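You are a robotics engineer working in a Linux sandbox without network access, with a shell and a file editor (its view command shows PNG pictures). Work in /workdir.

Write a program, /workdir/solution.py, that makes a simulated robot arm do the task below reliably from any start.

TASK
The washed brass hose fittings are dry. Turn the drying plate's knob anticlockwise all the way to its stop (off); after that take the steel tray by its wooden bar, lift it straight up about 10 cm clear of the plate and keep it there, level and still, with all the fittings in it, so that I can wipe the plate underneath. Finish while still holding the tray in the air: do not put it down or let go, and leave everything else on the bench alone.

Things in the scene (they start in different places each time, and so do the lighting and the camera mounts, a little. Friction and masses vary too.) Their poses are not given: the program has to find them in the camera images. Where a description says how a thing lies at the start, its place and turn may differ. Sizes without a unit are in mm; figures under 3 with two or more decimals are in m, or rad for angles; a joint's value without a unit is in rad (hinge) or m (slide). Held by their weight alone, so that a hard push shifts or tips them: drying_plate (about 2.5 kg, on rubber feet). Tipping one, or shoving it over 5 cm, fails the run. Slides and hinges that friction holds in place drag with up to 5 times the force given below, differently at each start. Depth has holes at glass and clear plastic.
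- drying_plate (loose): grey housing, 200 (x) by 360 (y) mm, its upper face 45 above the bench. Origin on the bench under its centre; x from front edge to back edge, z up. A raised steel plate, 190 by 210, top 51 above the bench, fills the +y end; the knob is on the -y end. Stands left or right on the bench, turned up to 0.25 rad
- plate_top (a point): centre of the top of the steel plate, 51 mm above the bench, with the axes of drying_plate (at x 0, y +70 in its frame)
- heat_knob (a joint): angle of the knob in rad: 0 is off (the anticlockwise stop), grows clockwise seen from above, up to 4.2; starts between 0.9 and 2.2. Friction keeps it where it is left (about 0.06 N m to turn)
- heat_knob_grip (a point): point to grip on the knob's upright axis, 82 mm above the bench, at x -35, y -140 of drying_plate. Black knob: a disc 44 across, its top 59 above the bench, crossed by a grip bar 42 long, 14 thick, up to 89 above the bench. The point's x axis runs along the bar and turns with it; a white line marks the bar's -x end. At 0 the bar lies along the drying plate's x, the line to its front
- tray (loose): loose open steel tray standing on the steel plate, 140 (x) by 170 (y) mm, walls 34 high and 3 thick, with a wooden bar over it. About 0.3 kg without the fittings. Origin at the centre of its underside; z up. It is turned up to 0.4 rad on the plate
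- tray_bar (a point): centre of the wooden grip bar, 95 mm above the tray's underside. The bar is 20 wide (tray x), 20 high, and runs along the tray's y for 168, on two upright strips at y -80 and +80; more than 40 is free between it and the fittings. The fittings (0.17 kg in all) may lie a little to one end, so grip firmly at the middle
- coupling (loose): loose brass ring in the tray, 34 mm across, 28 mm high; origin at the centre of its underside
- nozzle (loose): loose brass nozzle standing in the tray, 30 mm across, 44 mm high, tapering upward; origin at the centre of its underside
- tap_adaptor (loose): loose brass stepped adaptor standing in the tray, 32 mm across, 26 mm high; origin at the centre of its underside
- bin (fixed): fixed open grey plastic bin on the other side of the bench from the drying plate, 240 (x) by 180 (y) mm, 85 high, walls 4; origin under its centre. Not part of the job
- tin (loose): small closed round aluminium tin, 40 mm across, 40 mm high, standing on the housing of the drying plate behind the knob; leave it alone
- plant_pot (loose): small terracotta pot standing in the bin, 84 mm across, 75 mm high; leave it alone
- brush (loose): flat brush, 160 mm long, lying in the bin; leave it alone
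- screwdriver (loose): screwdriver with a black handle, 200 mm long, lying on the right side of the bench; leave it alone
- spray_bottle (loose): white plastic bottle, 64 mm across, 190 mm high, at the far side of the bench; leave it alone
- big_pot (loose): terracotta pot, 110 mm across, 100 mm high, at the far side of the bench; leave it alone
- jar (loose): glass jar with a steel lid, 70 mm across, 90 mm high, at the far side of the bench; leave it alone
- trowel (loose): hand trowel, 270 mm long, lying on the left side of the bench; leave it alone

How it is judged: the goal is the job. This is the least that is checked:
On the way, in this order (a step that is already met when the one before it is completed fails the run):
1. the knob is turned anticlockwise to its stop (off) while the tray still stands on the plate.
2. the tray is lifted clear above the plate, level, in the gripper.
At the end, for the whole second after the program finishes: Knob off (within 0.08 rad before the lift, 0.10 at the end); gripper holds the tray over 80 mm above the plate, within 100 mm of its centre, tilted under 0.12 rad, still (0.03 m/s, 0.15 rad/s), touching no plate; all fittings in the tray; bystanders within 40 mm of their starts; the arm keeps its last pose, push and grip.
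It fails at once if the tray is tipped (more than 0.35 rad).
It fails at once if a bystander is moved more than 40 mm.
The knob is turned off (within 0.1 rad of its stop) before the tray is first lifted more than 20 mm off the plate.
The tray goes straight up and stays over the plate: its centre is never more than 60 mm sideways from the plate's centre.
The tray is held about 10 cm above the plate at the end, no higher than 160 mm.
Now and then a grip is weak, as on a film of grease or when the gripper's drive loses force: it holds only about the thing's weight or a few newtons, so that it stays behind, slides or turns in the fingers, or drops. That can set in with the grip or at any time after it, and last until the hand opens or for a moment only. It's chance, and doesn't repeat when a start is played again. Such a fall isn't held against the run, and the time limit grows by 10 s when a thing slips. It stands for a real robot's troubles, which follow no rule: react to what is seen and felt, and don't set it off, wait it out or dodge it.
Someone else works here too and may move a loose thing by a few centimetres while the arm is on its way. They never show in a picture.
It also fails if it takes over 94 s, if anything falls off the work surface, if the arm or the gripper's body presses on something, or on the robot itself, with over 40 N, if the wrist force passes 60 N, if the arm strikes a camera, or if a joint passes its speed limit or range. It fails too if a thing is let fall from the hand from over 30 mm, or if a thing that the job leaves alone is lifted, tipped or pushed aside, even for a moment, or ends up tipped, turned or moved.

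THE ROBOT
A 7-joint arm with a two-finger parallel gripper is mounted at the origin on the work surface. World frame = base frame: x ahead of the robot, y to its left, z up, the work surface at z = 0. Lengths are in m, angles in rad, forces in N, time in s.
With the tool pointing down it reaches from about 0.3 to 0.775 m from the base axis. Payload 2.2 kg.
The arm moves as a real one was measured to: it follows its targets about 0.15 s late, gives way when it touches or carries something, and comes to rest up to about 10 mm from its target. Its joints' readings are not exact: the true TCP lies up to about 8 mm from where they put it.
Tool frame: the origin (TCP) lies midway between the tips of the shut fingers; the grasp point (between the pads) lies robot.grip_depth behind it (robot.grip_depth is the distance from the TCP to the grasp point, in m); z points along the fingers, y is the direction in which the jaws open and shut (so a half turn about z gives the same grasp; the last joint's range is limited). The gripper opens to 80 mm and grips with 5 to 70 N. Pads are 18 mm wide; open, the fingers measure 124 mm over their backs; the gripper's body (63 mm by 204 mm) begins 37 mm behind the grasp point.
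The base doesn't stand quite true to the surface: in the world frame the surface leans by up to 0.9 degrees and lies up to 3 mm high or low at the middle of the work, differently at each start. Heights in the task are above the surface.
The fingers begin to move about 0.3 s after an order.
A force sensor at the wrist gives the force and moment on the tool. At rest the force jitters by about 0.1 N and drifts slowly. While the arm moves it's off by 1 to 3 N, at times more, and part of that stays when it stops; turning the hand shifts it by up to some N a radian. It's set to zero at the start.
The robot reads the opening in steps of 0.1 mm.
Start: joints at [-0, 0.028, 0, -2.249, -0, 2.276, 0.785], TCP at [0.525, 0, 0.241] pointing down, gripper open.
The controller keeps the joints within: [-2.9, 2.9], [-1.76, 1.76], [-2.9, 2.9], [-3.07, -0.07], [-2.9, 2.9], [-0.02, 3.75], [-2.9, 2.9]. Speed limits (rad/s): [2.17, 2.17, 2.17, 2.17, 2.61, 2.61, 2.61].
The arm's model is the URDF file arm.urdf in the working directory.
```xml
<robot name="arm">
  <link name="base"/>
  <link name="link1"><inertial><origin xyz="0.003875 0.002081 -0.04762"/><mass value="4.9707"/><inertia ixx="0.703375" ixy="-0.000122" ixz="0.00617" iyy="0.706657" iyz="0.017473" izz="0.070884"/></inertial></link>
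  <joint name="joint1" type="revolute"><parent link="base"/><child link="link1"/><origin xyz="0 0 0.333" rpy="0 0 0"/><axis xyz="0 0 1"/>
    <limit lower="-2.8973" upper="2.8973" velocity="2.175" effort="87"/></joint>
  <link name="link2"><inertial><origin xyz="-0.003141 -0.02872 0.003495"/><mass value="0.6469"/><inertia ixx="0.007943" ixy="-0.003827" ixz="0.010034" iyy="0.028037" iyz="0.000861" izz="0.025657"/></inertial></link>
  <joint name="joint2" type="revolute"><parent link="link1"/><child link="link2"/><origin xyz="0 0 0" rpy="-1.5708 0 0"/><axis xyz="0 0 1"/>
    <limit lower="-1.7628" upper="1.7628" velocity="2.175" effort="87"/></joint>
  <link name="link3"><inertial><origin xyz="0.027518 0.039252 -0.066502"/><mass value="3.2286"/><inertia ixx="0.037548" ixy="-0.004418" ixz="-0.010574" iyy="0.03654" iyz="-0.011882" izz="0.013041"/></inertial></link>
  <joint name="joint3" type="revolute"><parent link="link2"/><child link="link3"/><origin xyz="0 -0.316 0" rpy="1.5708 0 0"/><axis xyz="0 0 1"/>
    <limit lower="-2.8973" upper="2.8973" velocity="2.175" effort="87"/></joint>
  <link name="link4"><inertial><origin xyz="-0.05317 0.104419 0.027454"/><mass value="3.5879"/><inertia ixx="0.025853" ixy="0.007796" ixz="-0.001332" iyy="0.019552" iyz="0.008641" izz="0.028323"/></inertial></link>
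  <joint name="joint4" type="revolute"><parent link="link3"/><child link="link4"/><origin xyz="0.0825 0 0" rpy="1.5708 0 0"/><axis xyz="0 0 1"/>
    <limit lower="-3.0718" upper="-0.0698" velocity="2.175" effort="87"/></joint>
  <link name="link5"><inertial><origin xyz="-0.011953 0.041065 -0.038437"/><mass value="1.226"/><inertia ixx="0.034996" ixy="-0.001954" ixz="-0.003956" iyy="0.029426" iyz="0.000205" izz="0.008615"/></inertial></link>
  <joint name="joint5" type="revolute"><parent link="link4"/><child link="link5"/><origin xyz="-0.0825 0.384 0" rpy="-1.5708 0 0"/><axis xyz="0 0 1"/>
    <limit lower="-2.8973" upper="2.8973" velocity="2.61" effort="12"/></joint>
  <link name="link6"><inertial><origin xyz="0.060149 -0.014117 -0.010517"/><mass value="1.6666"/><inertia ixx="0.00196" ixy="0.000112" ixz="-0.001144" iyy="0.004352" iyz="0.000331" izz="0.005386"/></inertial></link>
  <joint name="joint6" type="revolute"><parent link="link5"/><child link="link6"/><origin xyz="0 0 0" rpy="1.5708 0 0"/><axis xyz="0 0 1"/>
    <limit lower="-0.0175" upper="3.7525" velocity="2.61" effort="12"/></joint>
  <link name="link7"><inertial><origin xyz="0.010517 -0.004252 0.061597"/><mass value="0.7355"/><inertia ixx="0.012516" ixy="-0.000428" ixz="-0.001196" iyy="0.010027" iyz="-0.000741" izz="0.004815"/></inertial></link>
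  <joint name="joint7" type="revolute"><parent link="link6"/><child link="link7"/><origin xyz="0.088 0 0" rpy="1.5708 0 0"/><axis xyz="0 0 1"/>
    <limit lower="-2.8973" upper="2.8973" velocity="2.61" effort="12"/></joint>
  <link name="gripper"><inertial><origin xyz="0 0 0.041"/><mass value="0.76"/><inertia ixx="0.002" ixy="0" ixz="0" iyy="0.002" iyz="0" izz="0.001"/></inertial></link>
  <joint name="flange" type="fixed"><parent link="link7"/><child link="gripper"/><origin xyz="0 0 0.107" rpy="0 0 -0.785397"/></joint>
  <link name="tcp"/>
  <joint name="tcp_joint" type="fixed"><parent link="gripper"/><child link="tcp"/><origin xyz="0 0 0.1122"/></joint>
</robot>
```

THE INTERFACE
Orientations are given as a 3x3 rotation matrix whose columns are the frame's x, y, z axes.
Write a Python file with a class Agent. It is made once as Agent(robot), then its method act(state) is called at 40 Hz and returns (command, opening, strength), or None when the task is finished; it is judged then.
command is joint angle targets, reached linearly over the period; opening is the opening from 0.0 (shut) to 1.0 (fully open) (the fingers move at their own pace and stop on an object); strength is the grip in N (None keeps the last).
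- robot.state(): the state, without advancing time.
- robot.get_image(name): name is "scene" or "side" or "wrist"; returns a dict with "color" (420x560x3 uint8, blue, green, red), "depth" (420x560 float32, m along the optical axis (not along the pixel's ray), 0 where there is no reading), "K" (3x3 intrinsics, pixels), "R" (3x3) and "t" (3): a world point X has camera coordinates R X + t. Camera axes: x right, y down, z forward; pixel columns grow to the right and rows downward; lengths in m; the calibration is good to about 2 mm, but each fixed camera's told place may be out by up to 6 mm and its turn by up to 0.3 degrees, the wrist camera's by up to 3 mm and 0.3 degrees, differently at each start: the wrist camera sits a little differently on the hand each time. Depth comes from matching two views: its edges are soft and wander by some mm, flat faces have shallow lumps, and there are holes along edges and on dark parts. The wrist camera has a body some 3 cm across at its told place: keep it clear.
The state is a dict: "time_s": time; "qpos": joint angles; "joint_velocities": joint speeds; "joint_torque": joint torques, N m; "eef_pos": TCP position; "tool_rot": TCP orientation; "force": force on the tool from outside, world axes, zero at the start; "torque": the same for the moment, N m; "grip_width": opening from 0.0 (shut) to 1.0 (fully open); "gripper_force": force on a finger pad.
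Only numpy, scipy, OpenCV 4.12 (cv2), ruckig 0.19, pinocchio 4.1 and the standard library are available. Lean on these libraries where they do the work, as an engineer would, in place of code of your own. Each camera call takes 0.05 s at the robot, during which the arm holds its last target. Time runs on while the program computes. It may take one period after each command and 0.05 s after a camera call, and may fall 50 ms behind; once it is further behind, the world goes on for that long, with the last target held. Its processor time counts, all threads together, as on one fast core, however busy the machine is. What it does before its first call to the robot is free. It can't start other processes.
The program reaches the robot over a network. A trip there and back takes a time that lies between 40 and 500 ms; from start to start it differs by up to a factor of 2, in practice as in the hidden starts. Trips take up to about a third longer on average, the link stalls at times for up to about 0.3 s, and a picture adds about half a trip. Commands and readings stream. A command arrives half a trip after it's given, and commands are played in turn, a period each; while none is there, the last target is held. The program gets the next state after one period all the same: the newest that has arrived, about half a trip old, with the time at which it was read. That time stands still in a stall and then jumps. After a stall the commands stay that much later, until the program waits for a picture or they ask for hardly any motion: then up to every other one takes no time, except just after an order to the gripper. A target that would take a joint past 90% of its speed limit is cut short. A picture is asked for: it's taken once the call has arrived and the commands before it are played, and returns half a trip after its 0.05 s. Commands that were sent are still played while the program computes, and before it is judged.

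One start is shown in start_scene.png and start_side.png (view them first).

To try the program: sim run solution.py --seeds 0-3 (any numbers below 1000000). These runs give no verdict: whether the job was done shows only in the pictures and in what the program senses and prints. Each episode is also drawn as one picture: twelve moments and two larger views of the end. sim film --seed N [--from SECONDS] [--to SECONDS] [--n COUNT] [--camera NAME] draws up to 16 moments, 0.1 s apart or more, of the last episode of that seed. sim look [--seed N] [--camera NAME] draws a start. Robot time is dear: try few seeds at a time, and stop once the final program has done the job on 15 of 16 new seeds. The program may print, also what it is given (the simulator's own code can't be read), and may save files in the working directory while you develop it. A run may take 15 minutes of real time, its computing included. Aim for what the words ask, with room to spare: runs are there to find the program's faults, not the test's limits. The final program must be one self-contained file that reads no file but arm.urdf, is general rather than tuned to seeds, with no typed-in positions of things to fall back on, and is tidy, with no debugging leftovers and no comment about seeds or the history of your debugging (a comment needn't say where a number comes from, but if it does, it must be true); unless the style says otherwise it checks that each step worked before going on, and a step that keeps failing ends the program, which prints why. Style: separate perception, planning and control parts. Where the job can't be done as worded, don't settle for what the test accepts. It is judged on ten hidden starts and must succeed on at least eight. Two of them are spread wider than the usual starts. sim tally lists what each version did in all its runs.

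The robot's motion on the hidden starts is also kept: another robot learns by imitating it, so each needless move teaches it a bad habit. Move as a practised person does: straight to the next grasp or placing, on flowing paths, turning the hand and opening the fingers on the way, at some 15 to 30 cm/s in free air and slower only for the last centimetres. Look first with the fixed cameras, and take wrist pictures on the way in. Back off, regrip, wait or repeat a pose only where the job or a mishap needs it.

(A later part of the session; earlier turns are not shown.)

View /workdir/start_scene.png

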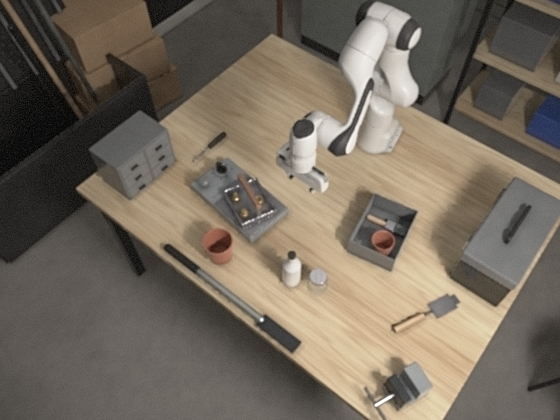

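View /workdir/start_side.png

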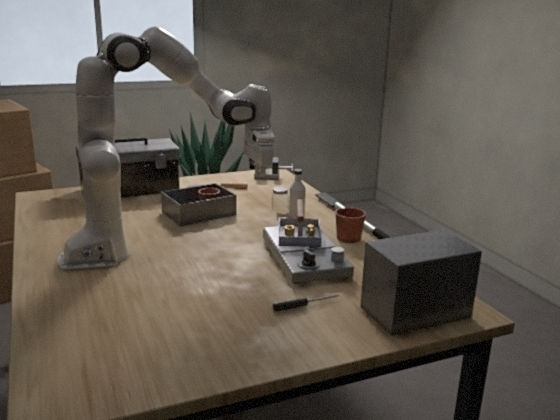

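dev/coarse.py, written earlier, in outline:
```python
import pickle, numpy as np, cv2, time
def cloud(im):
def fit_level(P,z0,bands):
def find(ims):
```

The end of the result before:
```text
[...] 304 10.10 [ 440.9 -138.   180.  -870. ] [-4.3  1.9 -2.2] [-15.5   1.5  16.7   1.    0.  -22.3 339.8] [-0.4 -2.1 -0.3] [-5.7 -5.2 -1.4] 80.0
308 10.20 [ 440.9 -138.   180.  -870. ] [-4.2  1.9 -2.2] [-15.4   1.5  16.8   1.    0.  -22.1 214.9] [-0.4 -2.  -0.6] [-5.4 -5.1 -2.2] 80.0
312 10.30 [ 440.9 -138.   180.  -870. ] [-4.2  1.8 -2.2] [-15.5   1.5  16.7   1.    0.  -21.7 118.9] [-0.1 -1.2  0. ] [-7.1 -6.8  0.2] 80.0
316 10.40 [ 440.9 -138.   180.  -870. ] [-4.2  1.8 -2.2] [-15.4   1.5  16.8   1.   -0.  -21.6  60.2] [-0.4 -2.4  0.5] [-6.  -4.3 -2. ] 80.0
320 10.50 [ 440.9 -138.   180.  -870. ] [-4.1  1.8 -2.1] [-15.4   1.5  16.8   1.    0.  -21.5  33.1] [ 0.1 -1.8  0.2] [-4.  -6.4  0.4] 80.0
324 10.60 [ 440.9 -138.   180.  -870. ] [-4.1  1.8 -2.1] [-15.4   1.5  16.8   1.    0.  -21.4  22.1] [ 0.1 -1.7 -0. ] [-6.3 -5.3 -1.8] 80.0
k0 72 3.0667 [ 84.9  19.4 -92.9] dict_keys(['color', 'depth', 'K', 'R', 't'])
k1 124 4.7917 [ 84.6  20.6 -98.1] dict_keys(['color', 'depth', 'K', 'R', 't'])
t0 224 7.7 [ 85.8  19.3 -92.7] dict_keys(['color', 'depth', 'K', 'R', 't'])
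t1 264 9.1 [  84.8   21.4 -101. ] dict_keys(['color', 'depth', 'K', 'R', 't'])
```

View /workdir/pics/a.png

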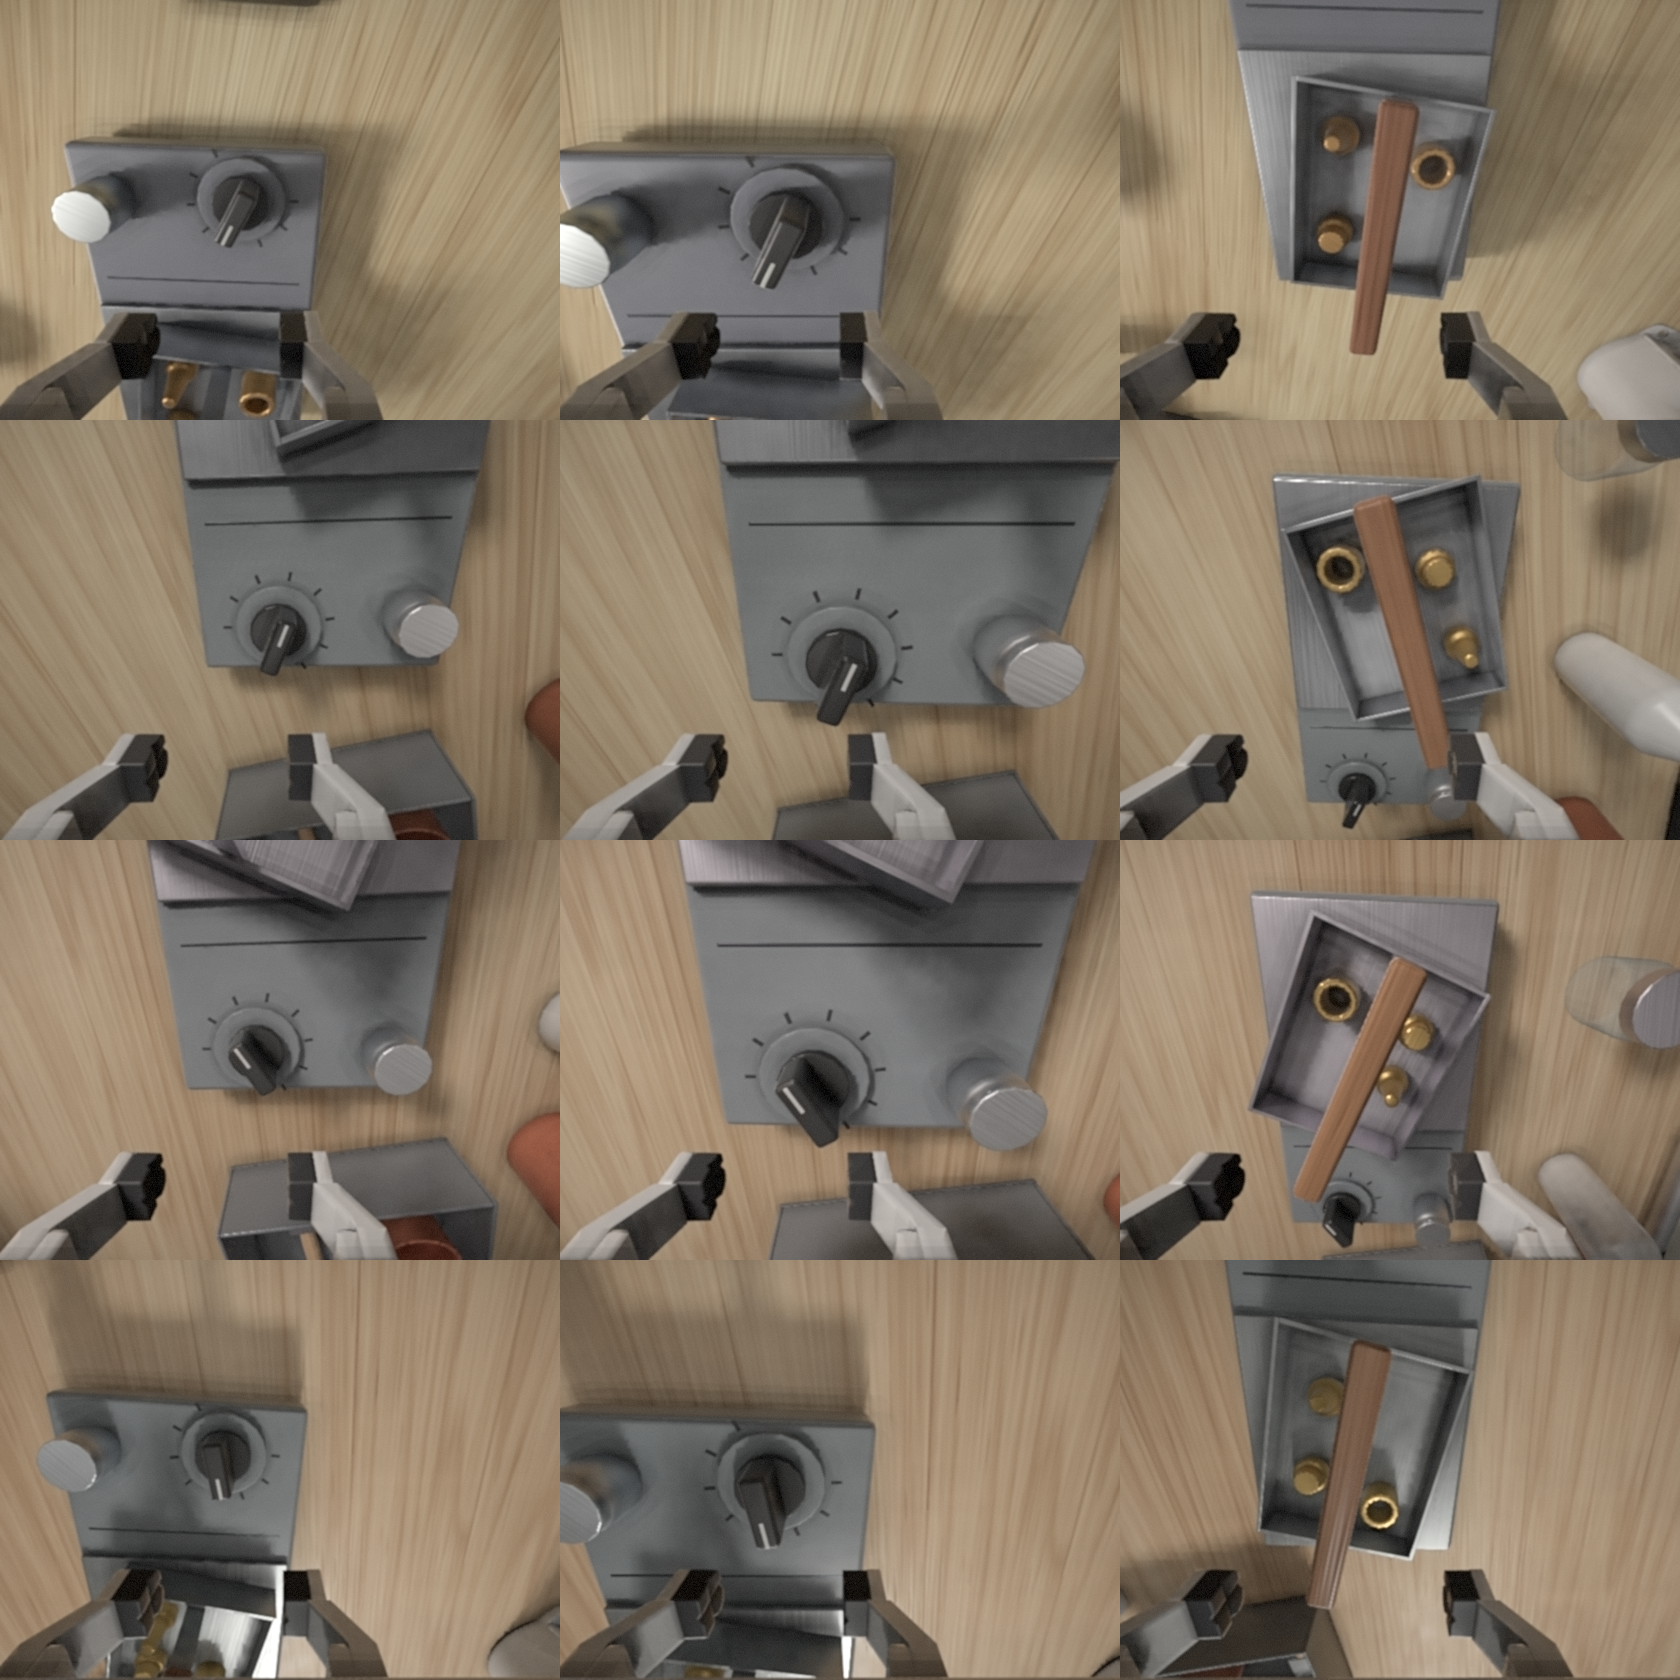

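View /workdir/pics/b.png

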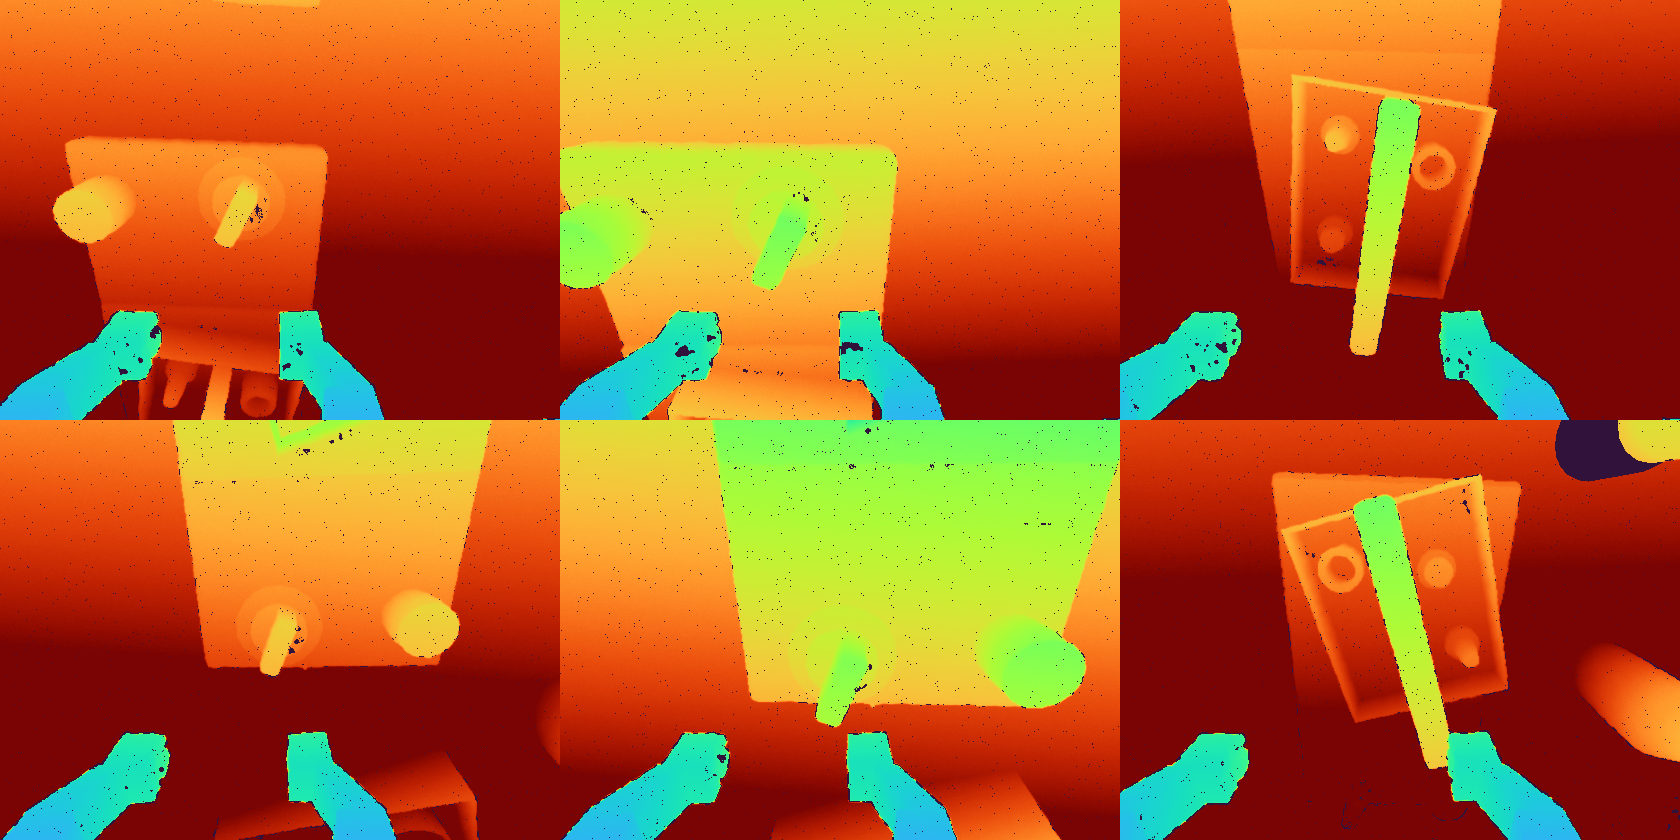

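```bash
cd /workdir; cat > dev/v2.py <<'E'
import pickle,glob,numpy as np,cv2,pinocchio as pin
np.set_printoptions(precision=1,suppress=True,linewidth=200)
M=pin.buildModelFromUrdf('arm.urdf');D=M.createData()
for f in sorted(glob.glob('data/e_*')):
    log,pics,b=pickle.load(open(f,'rb'));print(f)
    for i in (95,148,240,268,len(log)-1):
        st,p,q,op=log[i];g=pin.computeGeneralizedGravity(M,D,st['qpos'])
        print(i,(q-st['qpos'])*1000,'dir',np.sign(np.round(q-log[max(i-45,0)][2],3)),'tau',np.round(st['joint_torque']-g,2).tolist(),(st['eef_pos']-p[:3])*1000)
    print('tz std',np.std([l[0]['torque'] for l in log[130:150]],0)*1000)
    # timing
    t=np.array([l[0]['time_s'] for l in log]);Q=np.array([l[0]['qpos'] for l in log]);C=np.array([l[2] for l in log])
    for j in (0,1,3,5,6):
        a,bb=(175,224) if j!=6 else (268,len(log))
        best=[]
        for d in range(0,30):
            y=C[a-d:bb-d,j]-Q[a:bb,j];v=np.array([l[0]['joint_velocities'][j] for l in log[a:bb]]);m=abs(v)>.02
            if m.sum()<5: continue
            A=np.c_[v,np.sign(v)][m];c,r=np.linalg.lstsq(A,y[m],rcond=None)[:2];best.append((np.std(A@c-y[m]),d,c))
        if best: e,d,c=min(best,key=lambda x:x[0]);print('  j',j+1,'%.4f'%e,d,c.round(4).tolist())
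E
python dev/v2.py
cat > dev/v3.py <<'E'
import pickle,glob,numpy as np,cv2,sys
sys.path.insert(0,'dev');from coarse import *
np.set_printoptions(precision=1,suppress=True,linewidth=200)
for s in range(12):
    d=pickle.load(open(f'data/g{s}.pkl','rb'));P,c=cloud(d['wrist']);st=d['state']
    L=(P-st['eef_pos'])@st['tool_rot']*1000
    o=[]
    for sg in(1,-1):
        m=(abs(L[:,0])<25)&(L[:,1]*sg>25)&(L[:,1]*sg<75)&(L[:,2]>-40)&(L[:,2]<15);Q=L[m]
        tip=Q[Q[:,2]>-16]
        o+=[np.percentile(tip[:,0],[50,80,95]),np.percentile(tip[:,1]*sg,[3,10,50,95]),np.percentile(Q[:,2],[50,98])]
    print(s,*o)
    if s<4:
        im=np.zeros((500,1100,3),np.uint8);m=(abs(L[:,0])<25)&(abs(L[:,1])<75)&(L[:,2]>-50)&(L[:,2]<15)
        for p in L[m]:
            cv2.circle(im,(int(550+p[1]*7),int(380+p[2]*7)),1,tuple(int(x) for x in cv2.applyColorMap(np.uint8([[np.clip((p[0]+15)*8,0,255)]]),cv2.COLORMAP_TURBO)[0,0]),-1)
        for y in(-40,0,40):cv2.line(im,(550+y*7,0),(550+y*7,500),(255,255,255))
        cv2.line(im,(0,380),(1100,380),(255,255,255))
        globals().setdefault('ims',[]).append(im[:430])
cv2.imwrite('pics/a.png',np.vstack(ims))
E
python dev/v3.py
```

View /workdir/pics/a.png

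```text
data/e_364309.pkl
95 [-18.3  11.3  17.2  24.3  -0.1 -27.4  14.9] dir [-1.  1.  0.  1.  0. -1.  1.] tau [-1.09, 0.29, 0.47, 1.55, 0.25, -0.58, 0.38] [-1.4  2.  -0.9]
148 [-18.3   2.3  17.2   3.2  -0.1  17.8  14.4] dir [ 0.  1.  0. -1.  0.  1.  0.] tau [-1.08, -0.81, 0.49, 1.42, 0.24, 1.0, 0.36] [-3.4  3.5 -1.4]
240 [ 14.9 -16.5 -14.7 -18.9  -0.1  31.4  14.7] dir [ 1. -1.  0. -1.  0.  1.  1.] tau [0.54, -1.71, -0.79, 0.3, 0.17, 1.15, 0.34] [-0.6  0.2 -2.9]
268 [ 14.9  -2.2 -14.7  -1.2  -0.   22.8   1.9] dir [ 0.  1.  0. -1.  0.  1. -1.] tau [0.56, -1.04, -0.79, 1.55, 0.2, 1.14, 0.35] [-4.3  2.1 -2.5]
327 [ 13.9  -2.1 -14.7  -1.4  -0.   20.3 -16.7] dir [ 0.  0.  0.  0.  0.  0. -1.] tau [0.79, -0.89, -0.54, 1.4, -0.17, 1.06, -0.36] [-3.5  2.2 -2.2]
tz std [7.5 7.6 6.8]
  j 1 0.0030 15 [0.0258, 0.0014]
  j 2 0.0079 20 [-0.0078, -0.0075]
  j 4 0.0045 17 [0.0759, -0.014]
  j 6 0.0107 17 [-0.1003, 0.053]
  j 7 0.0077 13 [0.1002, 0.0141]
data/e_374327.pkl
95 [ -5.3   3.8   0.   -5.1  -0.   27.7 -16.9] dir [-1.  1.  0. -1.  0.  1. -1.] tau [-1.25, 0.4, -1.03, -0.09, -0.18, 0.94, -0.37] [-3.1  2.6  1.5]
148 [ -5.3  -1.    0.   -0.5  -0.1  16.2 -16.8] dir [ 0.  1.  0. -1.  0.  1.  0.] tau [-1.25, -0.94, -1.05, 1.07, -0.13, 0.86, -0.36] [-3.5  2.6 -1.7]
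240 [ 15.9  10.7 -15.1  23.6  -0.  -31.2  16.3] dir [ 1.  1.  0.  1.  0. -1.  1.] tau [0.53, 0.05, -0.85, 1.29, 0.07, -0.76, 0.35] [-1.1 -0.8 -1.1]
268 [ 16.   -2.2 -15.1  -0.7  -0.1  17.7   3.5] dir [ 0.  1.  0. -1.  0.  1. -1.] tau [0.47, -1.38, -0.94, 1.15, 0.05, 0.9, 0.36] [-3.7 -1.5 -2.5]
327 [ 15.   -2.2 -15.1  -1.1  -0.1  16.9 -15.7] dir [ 0.  0.  0.  0.  0.  0. -1.] tau [0.56, -1.41, -0.81, 1.23, -0.25, 0.97, -0.36] [-3.5 -0.8 -2.3]
tz std [7.6 8.7 6.6]
  j 1 0.0035 16 [0.0062, 0.0007]
  j 2 0.0041 18 [0.0029, 0.0021]
  j 4 0.0096 19 [-0.0016, -0.0077]
  j 6 0.0107 17 [-0.0442, 0.0373]
  j 7 0.0142 21 [-0.1269, 0.0246]
data/e_376818.pkl
95 [ -5.2   3.7   0.3  -5.   -0.   27.5 -16.7] dir [-1.  1.  0. -1.  0.  1. -1.] tau [-1.07, 0.6, -0.86, 0.07, -0.17, 0.98, -0.37] [-3.2  2.5  1.5]
148 [ -5.1  -1.2   0.2  -0.5  -0.1  15.7 -16.5] dir [ 0.  1.  0. -1.  0.  1.  0.] tau [-1.08, -0.83, -0.93, 1.24, -0.16, 0.92, -0.38] [-3.4  2.5 -1.8]
240 [ 17.3  11.3 -16.   23.9  -0.  -31.3  15.7] dir [ 1.  1.  0.  1.  0. -1.  1.] tau [0.74, 0.43, -0.76, 1.45, 0.08, -0.75, 0.34] [-1.2 -1.1 -0.9]
268 [ 17.4  -2.6 -16.   -1.2  -0.1  17.2   2.9] dir [ 0.  1.  0. -1.  0.  1. -1.] tau [0.67, -1.2, -0.83, 1.32, 0.07, 0.94, 0.32] [-3.3 -1.7 -2.5]
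327 [ 15.9  -2.6 -16.   -1.4  -0.   17.  -22. ] dir [ 0.  0.  0.  0.  0.  0. -1.] tau [0.62, -1.24, -0.86, 1.38, -0.18, 0.98, -0.36] [-3.4 -0.9 -2.4]
tz std [7.2 9.3 6.5]
  j 1 0.0060 19 [-0.0019, 0.0001]
  j 2 0.0059 22 [-0.01, 0.0017]
  j 4 0.0093 22 [0.002, -0.0064]
  j 6 0.0088 19 [0.0188, 0.0282]
  j 7 0.0268 15 [0.1555, 0.0112]
data/e_387944.pkl
95 [-19.3  10.1  17.6   8.6   0.   18.1  15. ] dir [-1.  1.  0.  1.  0.  1.  1.] tau [-1.73, 0.11, -0.07, 1.51, 0.24, 1.0, 0.36] [-4.3  4.8  0.2]
148 [-19.3  -1.3  17.6  -0.7  -0.1  20.3  14.8] dir [ 0.  1.  0. -1.  0.  1.  0.] tau [-1.73, -1.14, -0.0, 1.36, 0.27, 1.07, 0.39] [-3.1  3.2 -2.1]
240 [ 18.  -21.  -16.8 -10.3  -0.   -7.5  14.4] dir [ 1. -1.  0. -1.  0. -1.  1.] tau [0.4, -2.32, -1.18, 0.13, 0.21, -0.19, 0.3] [ 3.3 -1.9 -4.8]
268 [ 17.9  -1.5 -16.8  -0.7   0.   23.1   1.6] dir [ 0.  1.  0. -1.  0.  1. -1.] tau [0.35, -1.17, -1.21, 1.4, 0.2, 1.17, 0.31] [-4.9  0.9 -2.4]
327 [ 15.5  -1.5 -16.7  -1.   -0.1  21.5 -19. ] dir [ 0.  0.  0.  0.  0.  0. -1.] tau [0.26, -1.1, -1.2, 1.3, -0.11, 1.09, -0.36] [-4.1  1.8 -2.2]
tz std [7.5 7.8 6.8]
  j 1 0.0029 17 [0.0303, -0.0056]
  j 2 0.0110 21 [-0.0359, 0.013]
  j 4 0.0046 19 [0.1329, -0.018]
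  j 6 0.0051 18 [0.0362, 0.007]
  j 7 0.0038 15 [0.1042, 0.0142]
0 [7.6 8.2 8.7] [40.8 41.  45.9 54.8] [-23.3  -4.5] [6.  8.  8.6] [38.9 39.2 40.8 52.8] [-22.4  -4.2]
1 [8.1 8.7 9.1] [37.7 38.  43.1 51.9] [-22.8  -4.5] [6.8 8.4 8.9] [42.  42.3 44.  55.4] [-21.4  -3.3]
2 [6.7 7.3 7.8] [39.9 40.2 45.6 54.4] [-22.6  -3.2] [5.7 7.3 7.8] [39.8 40.1 42.  53.4] [-21.7  -2.9]
3 [ 9.4 10.  10.5] [39.8 40.1 45.5 54.9] [-23.5  -4.3] [ 7.3  9.8 10.3] [39.8 40.1 41.6 53.2] [-22.2  -3.8]
4 [ 9.1 10.2 10.7] [39.7 40.1 44.5 52.9] [-21.6  -2. ] [ 6.5  9.8 10.4] [39.6 39.9 42.5 53.1] [-19.9  -0.6]
5 [10.8 11.5 11.9] [40.3 40.6 45.1 53.8] [-21.9  -2.6] [ 9.6 11.7 12.2] [39.3 39.6 41.6 53. ] [-20.   -1.1]
6 [ 9.4 10.  10.4] [40.6 40.8 45.9 54.4] [-23.5  -5.8] [ 7.3  9.6 10.1] [39.2 39.5 41.3 53.1] [-23.1  -4.8]
7 [ 9.1  9.7 10.1] [38.8 39.1 44.9 53.7] [-23.4  -4.7] [7.5 9.2 9.8] [40.9 41.2 43.  55.1] [-21.4  -3.4]
8 [8.4 8.9 9.4] [38.4 38.6 44.2 52.4] [-23.4  -4.5] [6.7 8.9 9.4] [41.2 41.6 43.3 54.9] [-21.8  -3.2]
9 [ 9.1  9.7 10.2] [40.8 41.1 45.9 54.6] [-22.9  -4.4] [8.4 9.5 9.9] [38.9 39.2 41.8 52.7] [-22.2  -3.3]
10 [7.2 7.7 8.2] [37.9 38.1 43.1 51.3] [-22.3  -2.3] [5.  7.4 7.9] [41.9 42.2 44.  55.4] [-20.8  -1.8]
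11 [6.5 7.1 7.6] [40.3 40.6 45.6 54.1] [-22.8  -3.2] [5.4 6.9 7.4] [39.4 39.7 41.7 53.1] [-21.   -1.8]
```

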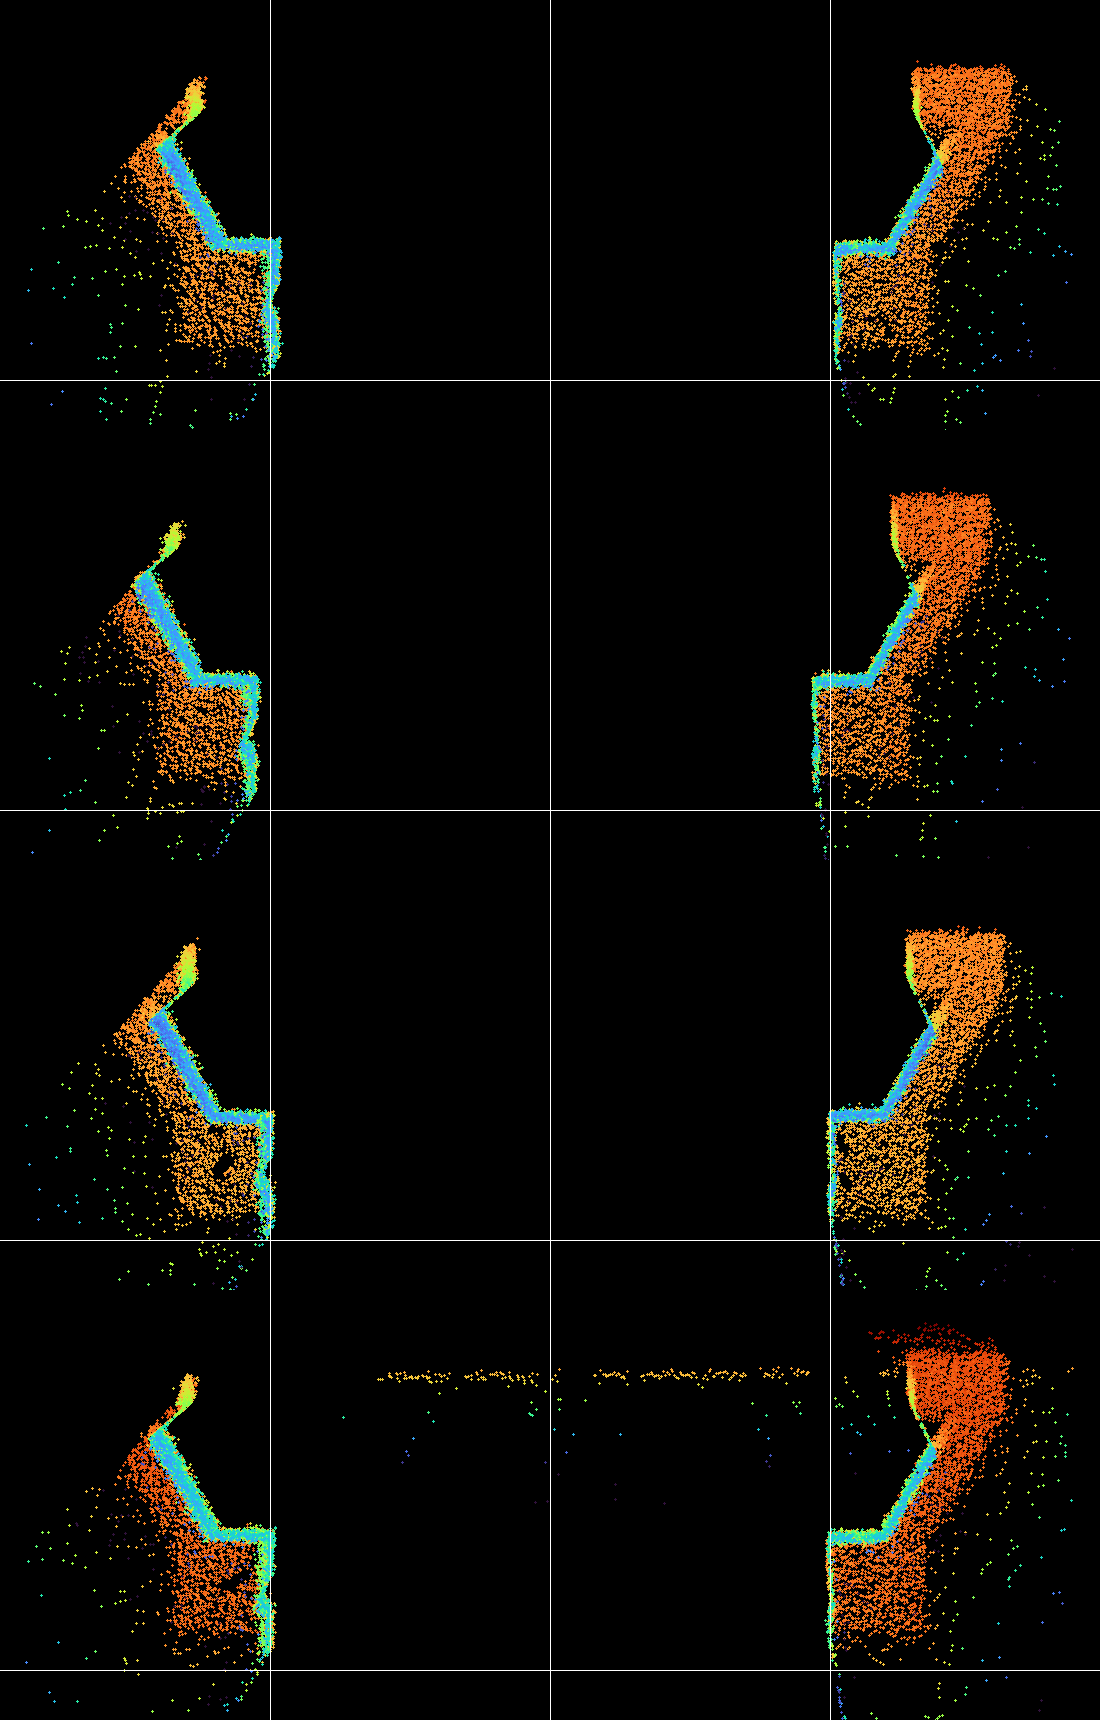

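```bash
cd /workdir; cat > dev/v4.py <<'E'
import pickle,glob,numpy as np,pinocchio as pin
from scipy.optimize import least_squares
np.set_printoptions(precision=2,suppress=True,linewidth=200)
M=pin.buildModelFromUrdf('arm.urdf');D=M.createData()
for fr in('gripper','tcp'):
  F=M.getFrameId(fr);A=[];y=[];S=[]
  for k,f in enumerate(sorted(glob.glob('data/e_*'))):
    log,pics,b=pickle.load(open(f,'rb'))
    for i in list(range(88,96))+list(range(140,148))+list(range(232,240))+list(range(len(log)-3,len(log))):
        st,p,q,op=log[i];g=pin.computeGeneralizedGravity(M,D,st['qpos']).copy();e=q-st['qpos']
        J=pin.computeFrameJacobian(M,D,st['qpos'],F,pin.LOCAL_WORLD_ALIGNED)
        B=np.zeros((7,28));B[:,7*k:7*k+7]=np.eye(7)
        A.append(np.c_[np.diag(e),J[:3].T@J[:3]@e,J[3:].T@J[3:]@e,B]);y.append(st['joint_torque']-g)
        if i in(95,147,239): S.append((i,e,J))
  A=np.vstack(A);y=np.concatenate(y);c=np.linalg.lstsq(A,y,rcond=None)[0];print(fr,c[:9],np.std(A@c-y));print(c[9:].reshape(4,7))
  for i,e,J in S: print(i,(np.diag(c[:7])+c[7]*J[:3].T@J[:3]+c[8]*J[3:].T@J[3:])@e, (np.diag([40,30,50,25,35,25,10])+750*J[:3].T@J[:3]+15*J[3:].T@J[3:])@e)
E
python dev/v4.py
```

```text
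gripper [ 37.42  32.51  52.03  23.43 -22.16  26.44   9.85 724.29  12.94] 0.04607892414476249
[[ 0.23  0.24  0.18  0.03  0.04 -0.04  0.01]
 [-0.27  0.02 -0.26 -0.06 -0.05 -0.02 -0.03]
 [-0.15  0.21 -0.16  0.09 -0.05  0.01 -0.01]
 [-0.44  0.07 -0.42 -0.07  0.06 -0.03  0.01]]
95 [-1.41  0.04  0.23  1.56  0.2  -0.54  0.37] [-1.51  0.03  0.15  1.61  0.23 -0.52  0.41]
147 [-1.36 -0.94  0.3   1.37  0.23  1.01  0.36] [-1.46 -1.01  0.23  1.45  0.26  1.03  0.4 ]
239 [ 0.4  -1.97 -0.92  0.24  0.13  1.19  0.33] [ 0.41 -2.03 -0.92  0.28  0.15  1.2   0.37]
95 [-0.98  0.38 -0.79 -0.03 -0.12  0.97 -0.32] [-1.01  0.35 -0.8  -0.01 -0.14  0.96 -0.34]
147 [-0.98 -0.96 -0.8   1.11 -0.09  0.88 -0.32] [-1.   -1.02 -0.81  1.18 -0.11  0.9  -0.34]
239 [ 0.77  0.09 -0.63  1.37  0.1  -0.73  0.35] [ 0.79  0.08 -0.62  1.4   0.11 -0.71  0.39]
95 [-0.95  0.39 -0.75 -0.02 -0.12  0.97 -0.32] [-0.98  0.36 -0.76  0.   -0.14  0.96 -0.34]
147 [-0.96 -1.01 -0.78  1.12 -0.1   0.87 -0.31] [-0.98 -1.07 -0.79  1.19 -0.12  0.89 -0.34]
239 [ 0.9   0.21 -0.6   1.38  0.1  -0.74  0.33] [ 0.93  0.21 -0.58  1.41  0.11 -0.72  0.37]
95 [-1.26  0.04  0.38  1.52  0.17  1.04  0.36] [-1.35 -0.02  0.3   1.61  0.2   1.06  0.4 ]
147 [-1.2  -1.23  0.44  1.38  0.22  1.1   0.36] [-1.3  -1.3   0.36  1.47  0.25  1.12  0.4 ]
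239 [ 0.7  -2.37 -0.85  0.3   0.14 -0.16  0.31] [ 0.73 -2.38 -0.83  0.31  0.16 -0.14  0.34]
tcp [  50.68   61.46   38.74   35.95 -786.25   26.66   19.73  470.03    1.81] 0.097328241861576
[[-0.07  0.02 -0.1   0.08  0.14 -0.04  0.04]
 [-0.36 -0.11 -0.39 -0.11 -0.09 -0.06 -0.01]
 [-0.24  0.09 -0.28  0.04 -0.09 -0.04  0.  ]
 [-0.61 -0.11 -0.59  0.02  0.16 -0.02  0.04]]
95 [-1.09  0.3   0.5   1.5   0.06 -0.47  0.33] [-1.2  -0.12  0.43  1.43  0.21 -0.44  0.41]
147 [-0.99 -0.73  0.6   1.42  0.08  1.06  0.32] [-1.04 -1.54  0.61  2.38  0.26  1.6   0.4 ]
239 [ 0.75 -1.77 -0.58  0.08  0.04  1.07  0.32] [ 0.41 -2.06 -0.92  1.09  0.15  1.52  0.37]
95 [-0.85  0.33 -0.59  0.26 -0.08  1.04 -0.35] [-1.    0.04 -0.8   0.8  -0.28  1.4  -0.34]
147 [-0.85 -0.82 -0.61  1.13 -0.02  0.9  -0.35] [-0.99 -1.44 -0.84  2.02 -0.23  1.35 -0.34]
239 [ 0.89  0.31 -0.5   1.29  0.05 -0.68  0.35] [ 0.59 -0.01 -0.81  1.07  0.13 -0.77  0.39]
95 [-0.83  0.33 -0.57  0.27 -0.09  1.04 -0.35] [-0.97  0.04 -0.77  0.81 -0.28  1.41 -0.34]
147 [-0.83 -0.86 -0.6   1.12 -0.03  0.88 -0.35] [-0.97 -1.49 -0.82  2.01 -0.23  1.33 -0.34]
239 [ 1.03  0.4  -0.47  1.3   0.08 -0.68  0.33] [ 0.76  0.1  -0.73  1.07  0.15 -0.76  0.37]
95 [-1.18  0.18  0.48  1.69 -0.01  1.17  0.33] [-1.29 -0.61  0.36  2.62  0.16  1.75  0.4 ]
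147 [-1.08 -1.04  0.58  1.4   0.09  1.12  0.32] [-1.13 -1.82  0.52  2.5   0.23  1.68  0.4 ]
239 [ 1.04 -2.17 -0.52 -0.18  0.07 -0.38  0.31] [ 0.77 -2.07 -0.79  0.09  0.2  -0.43  0.34]
```

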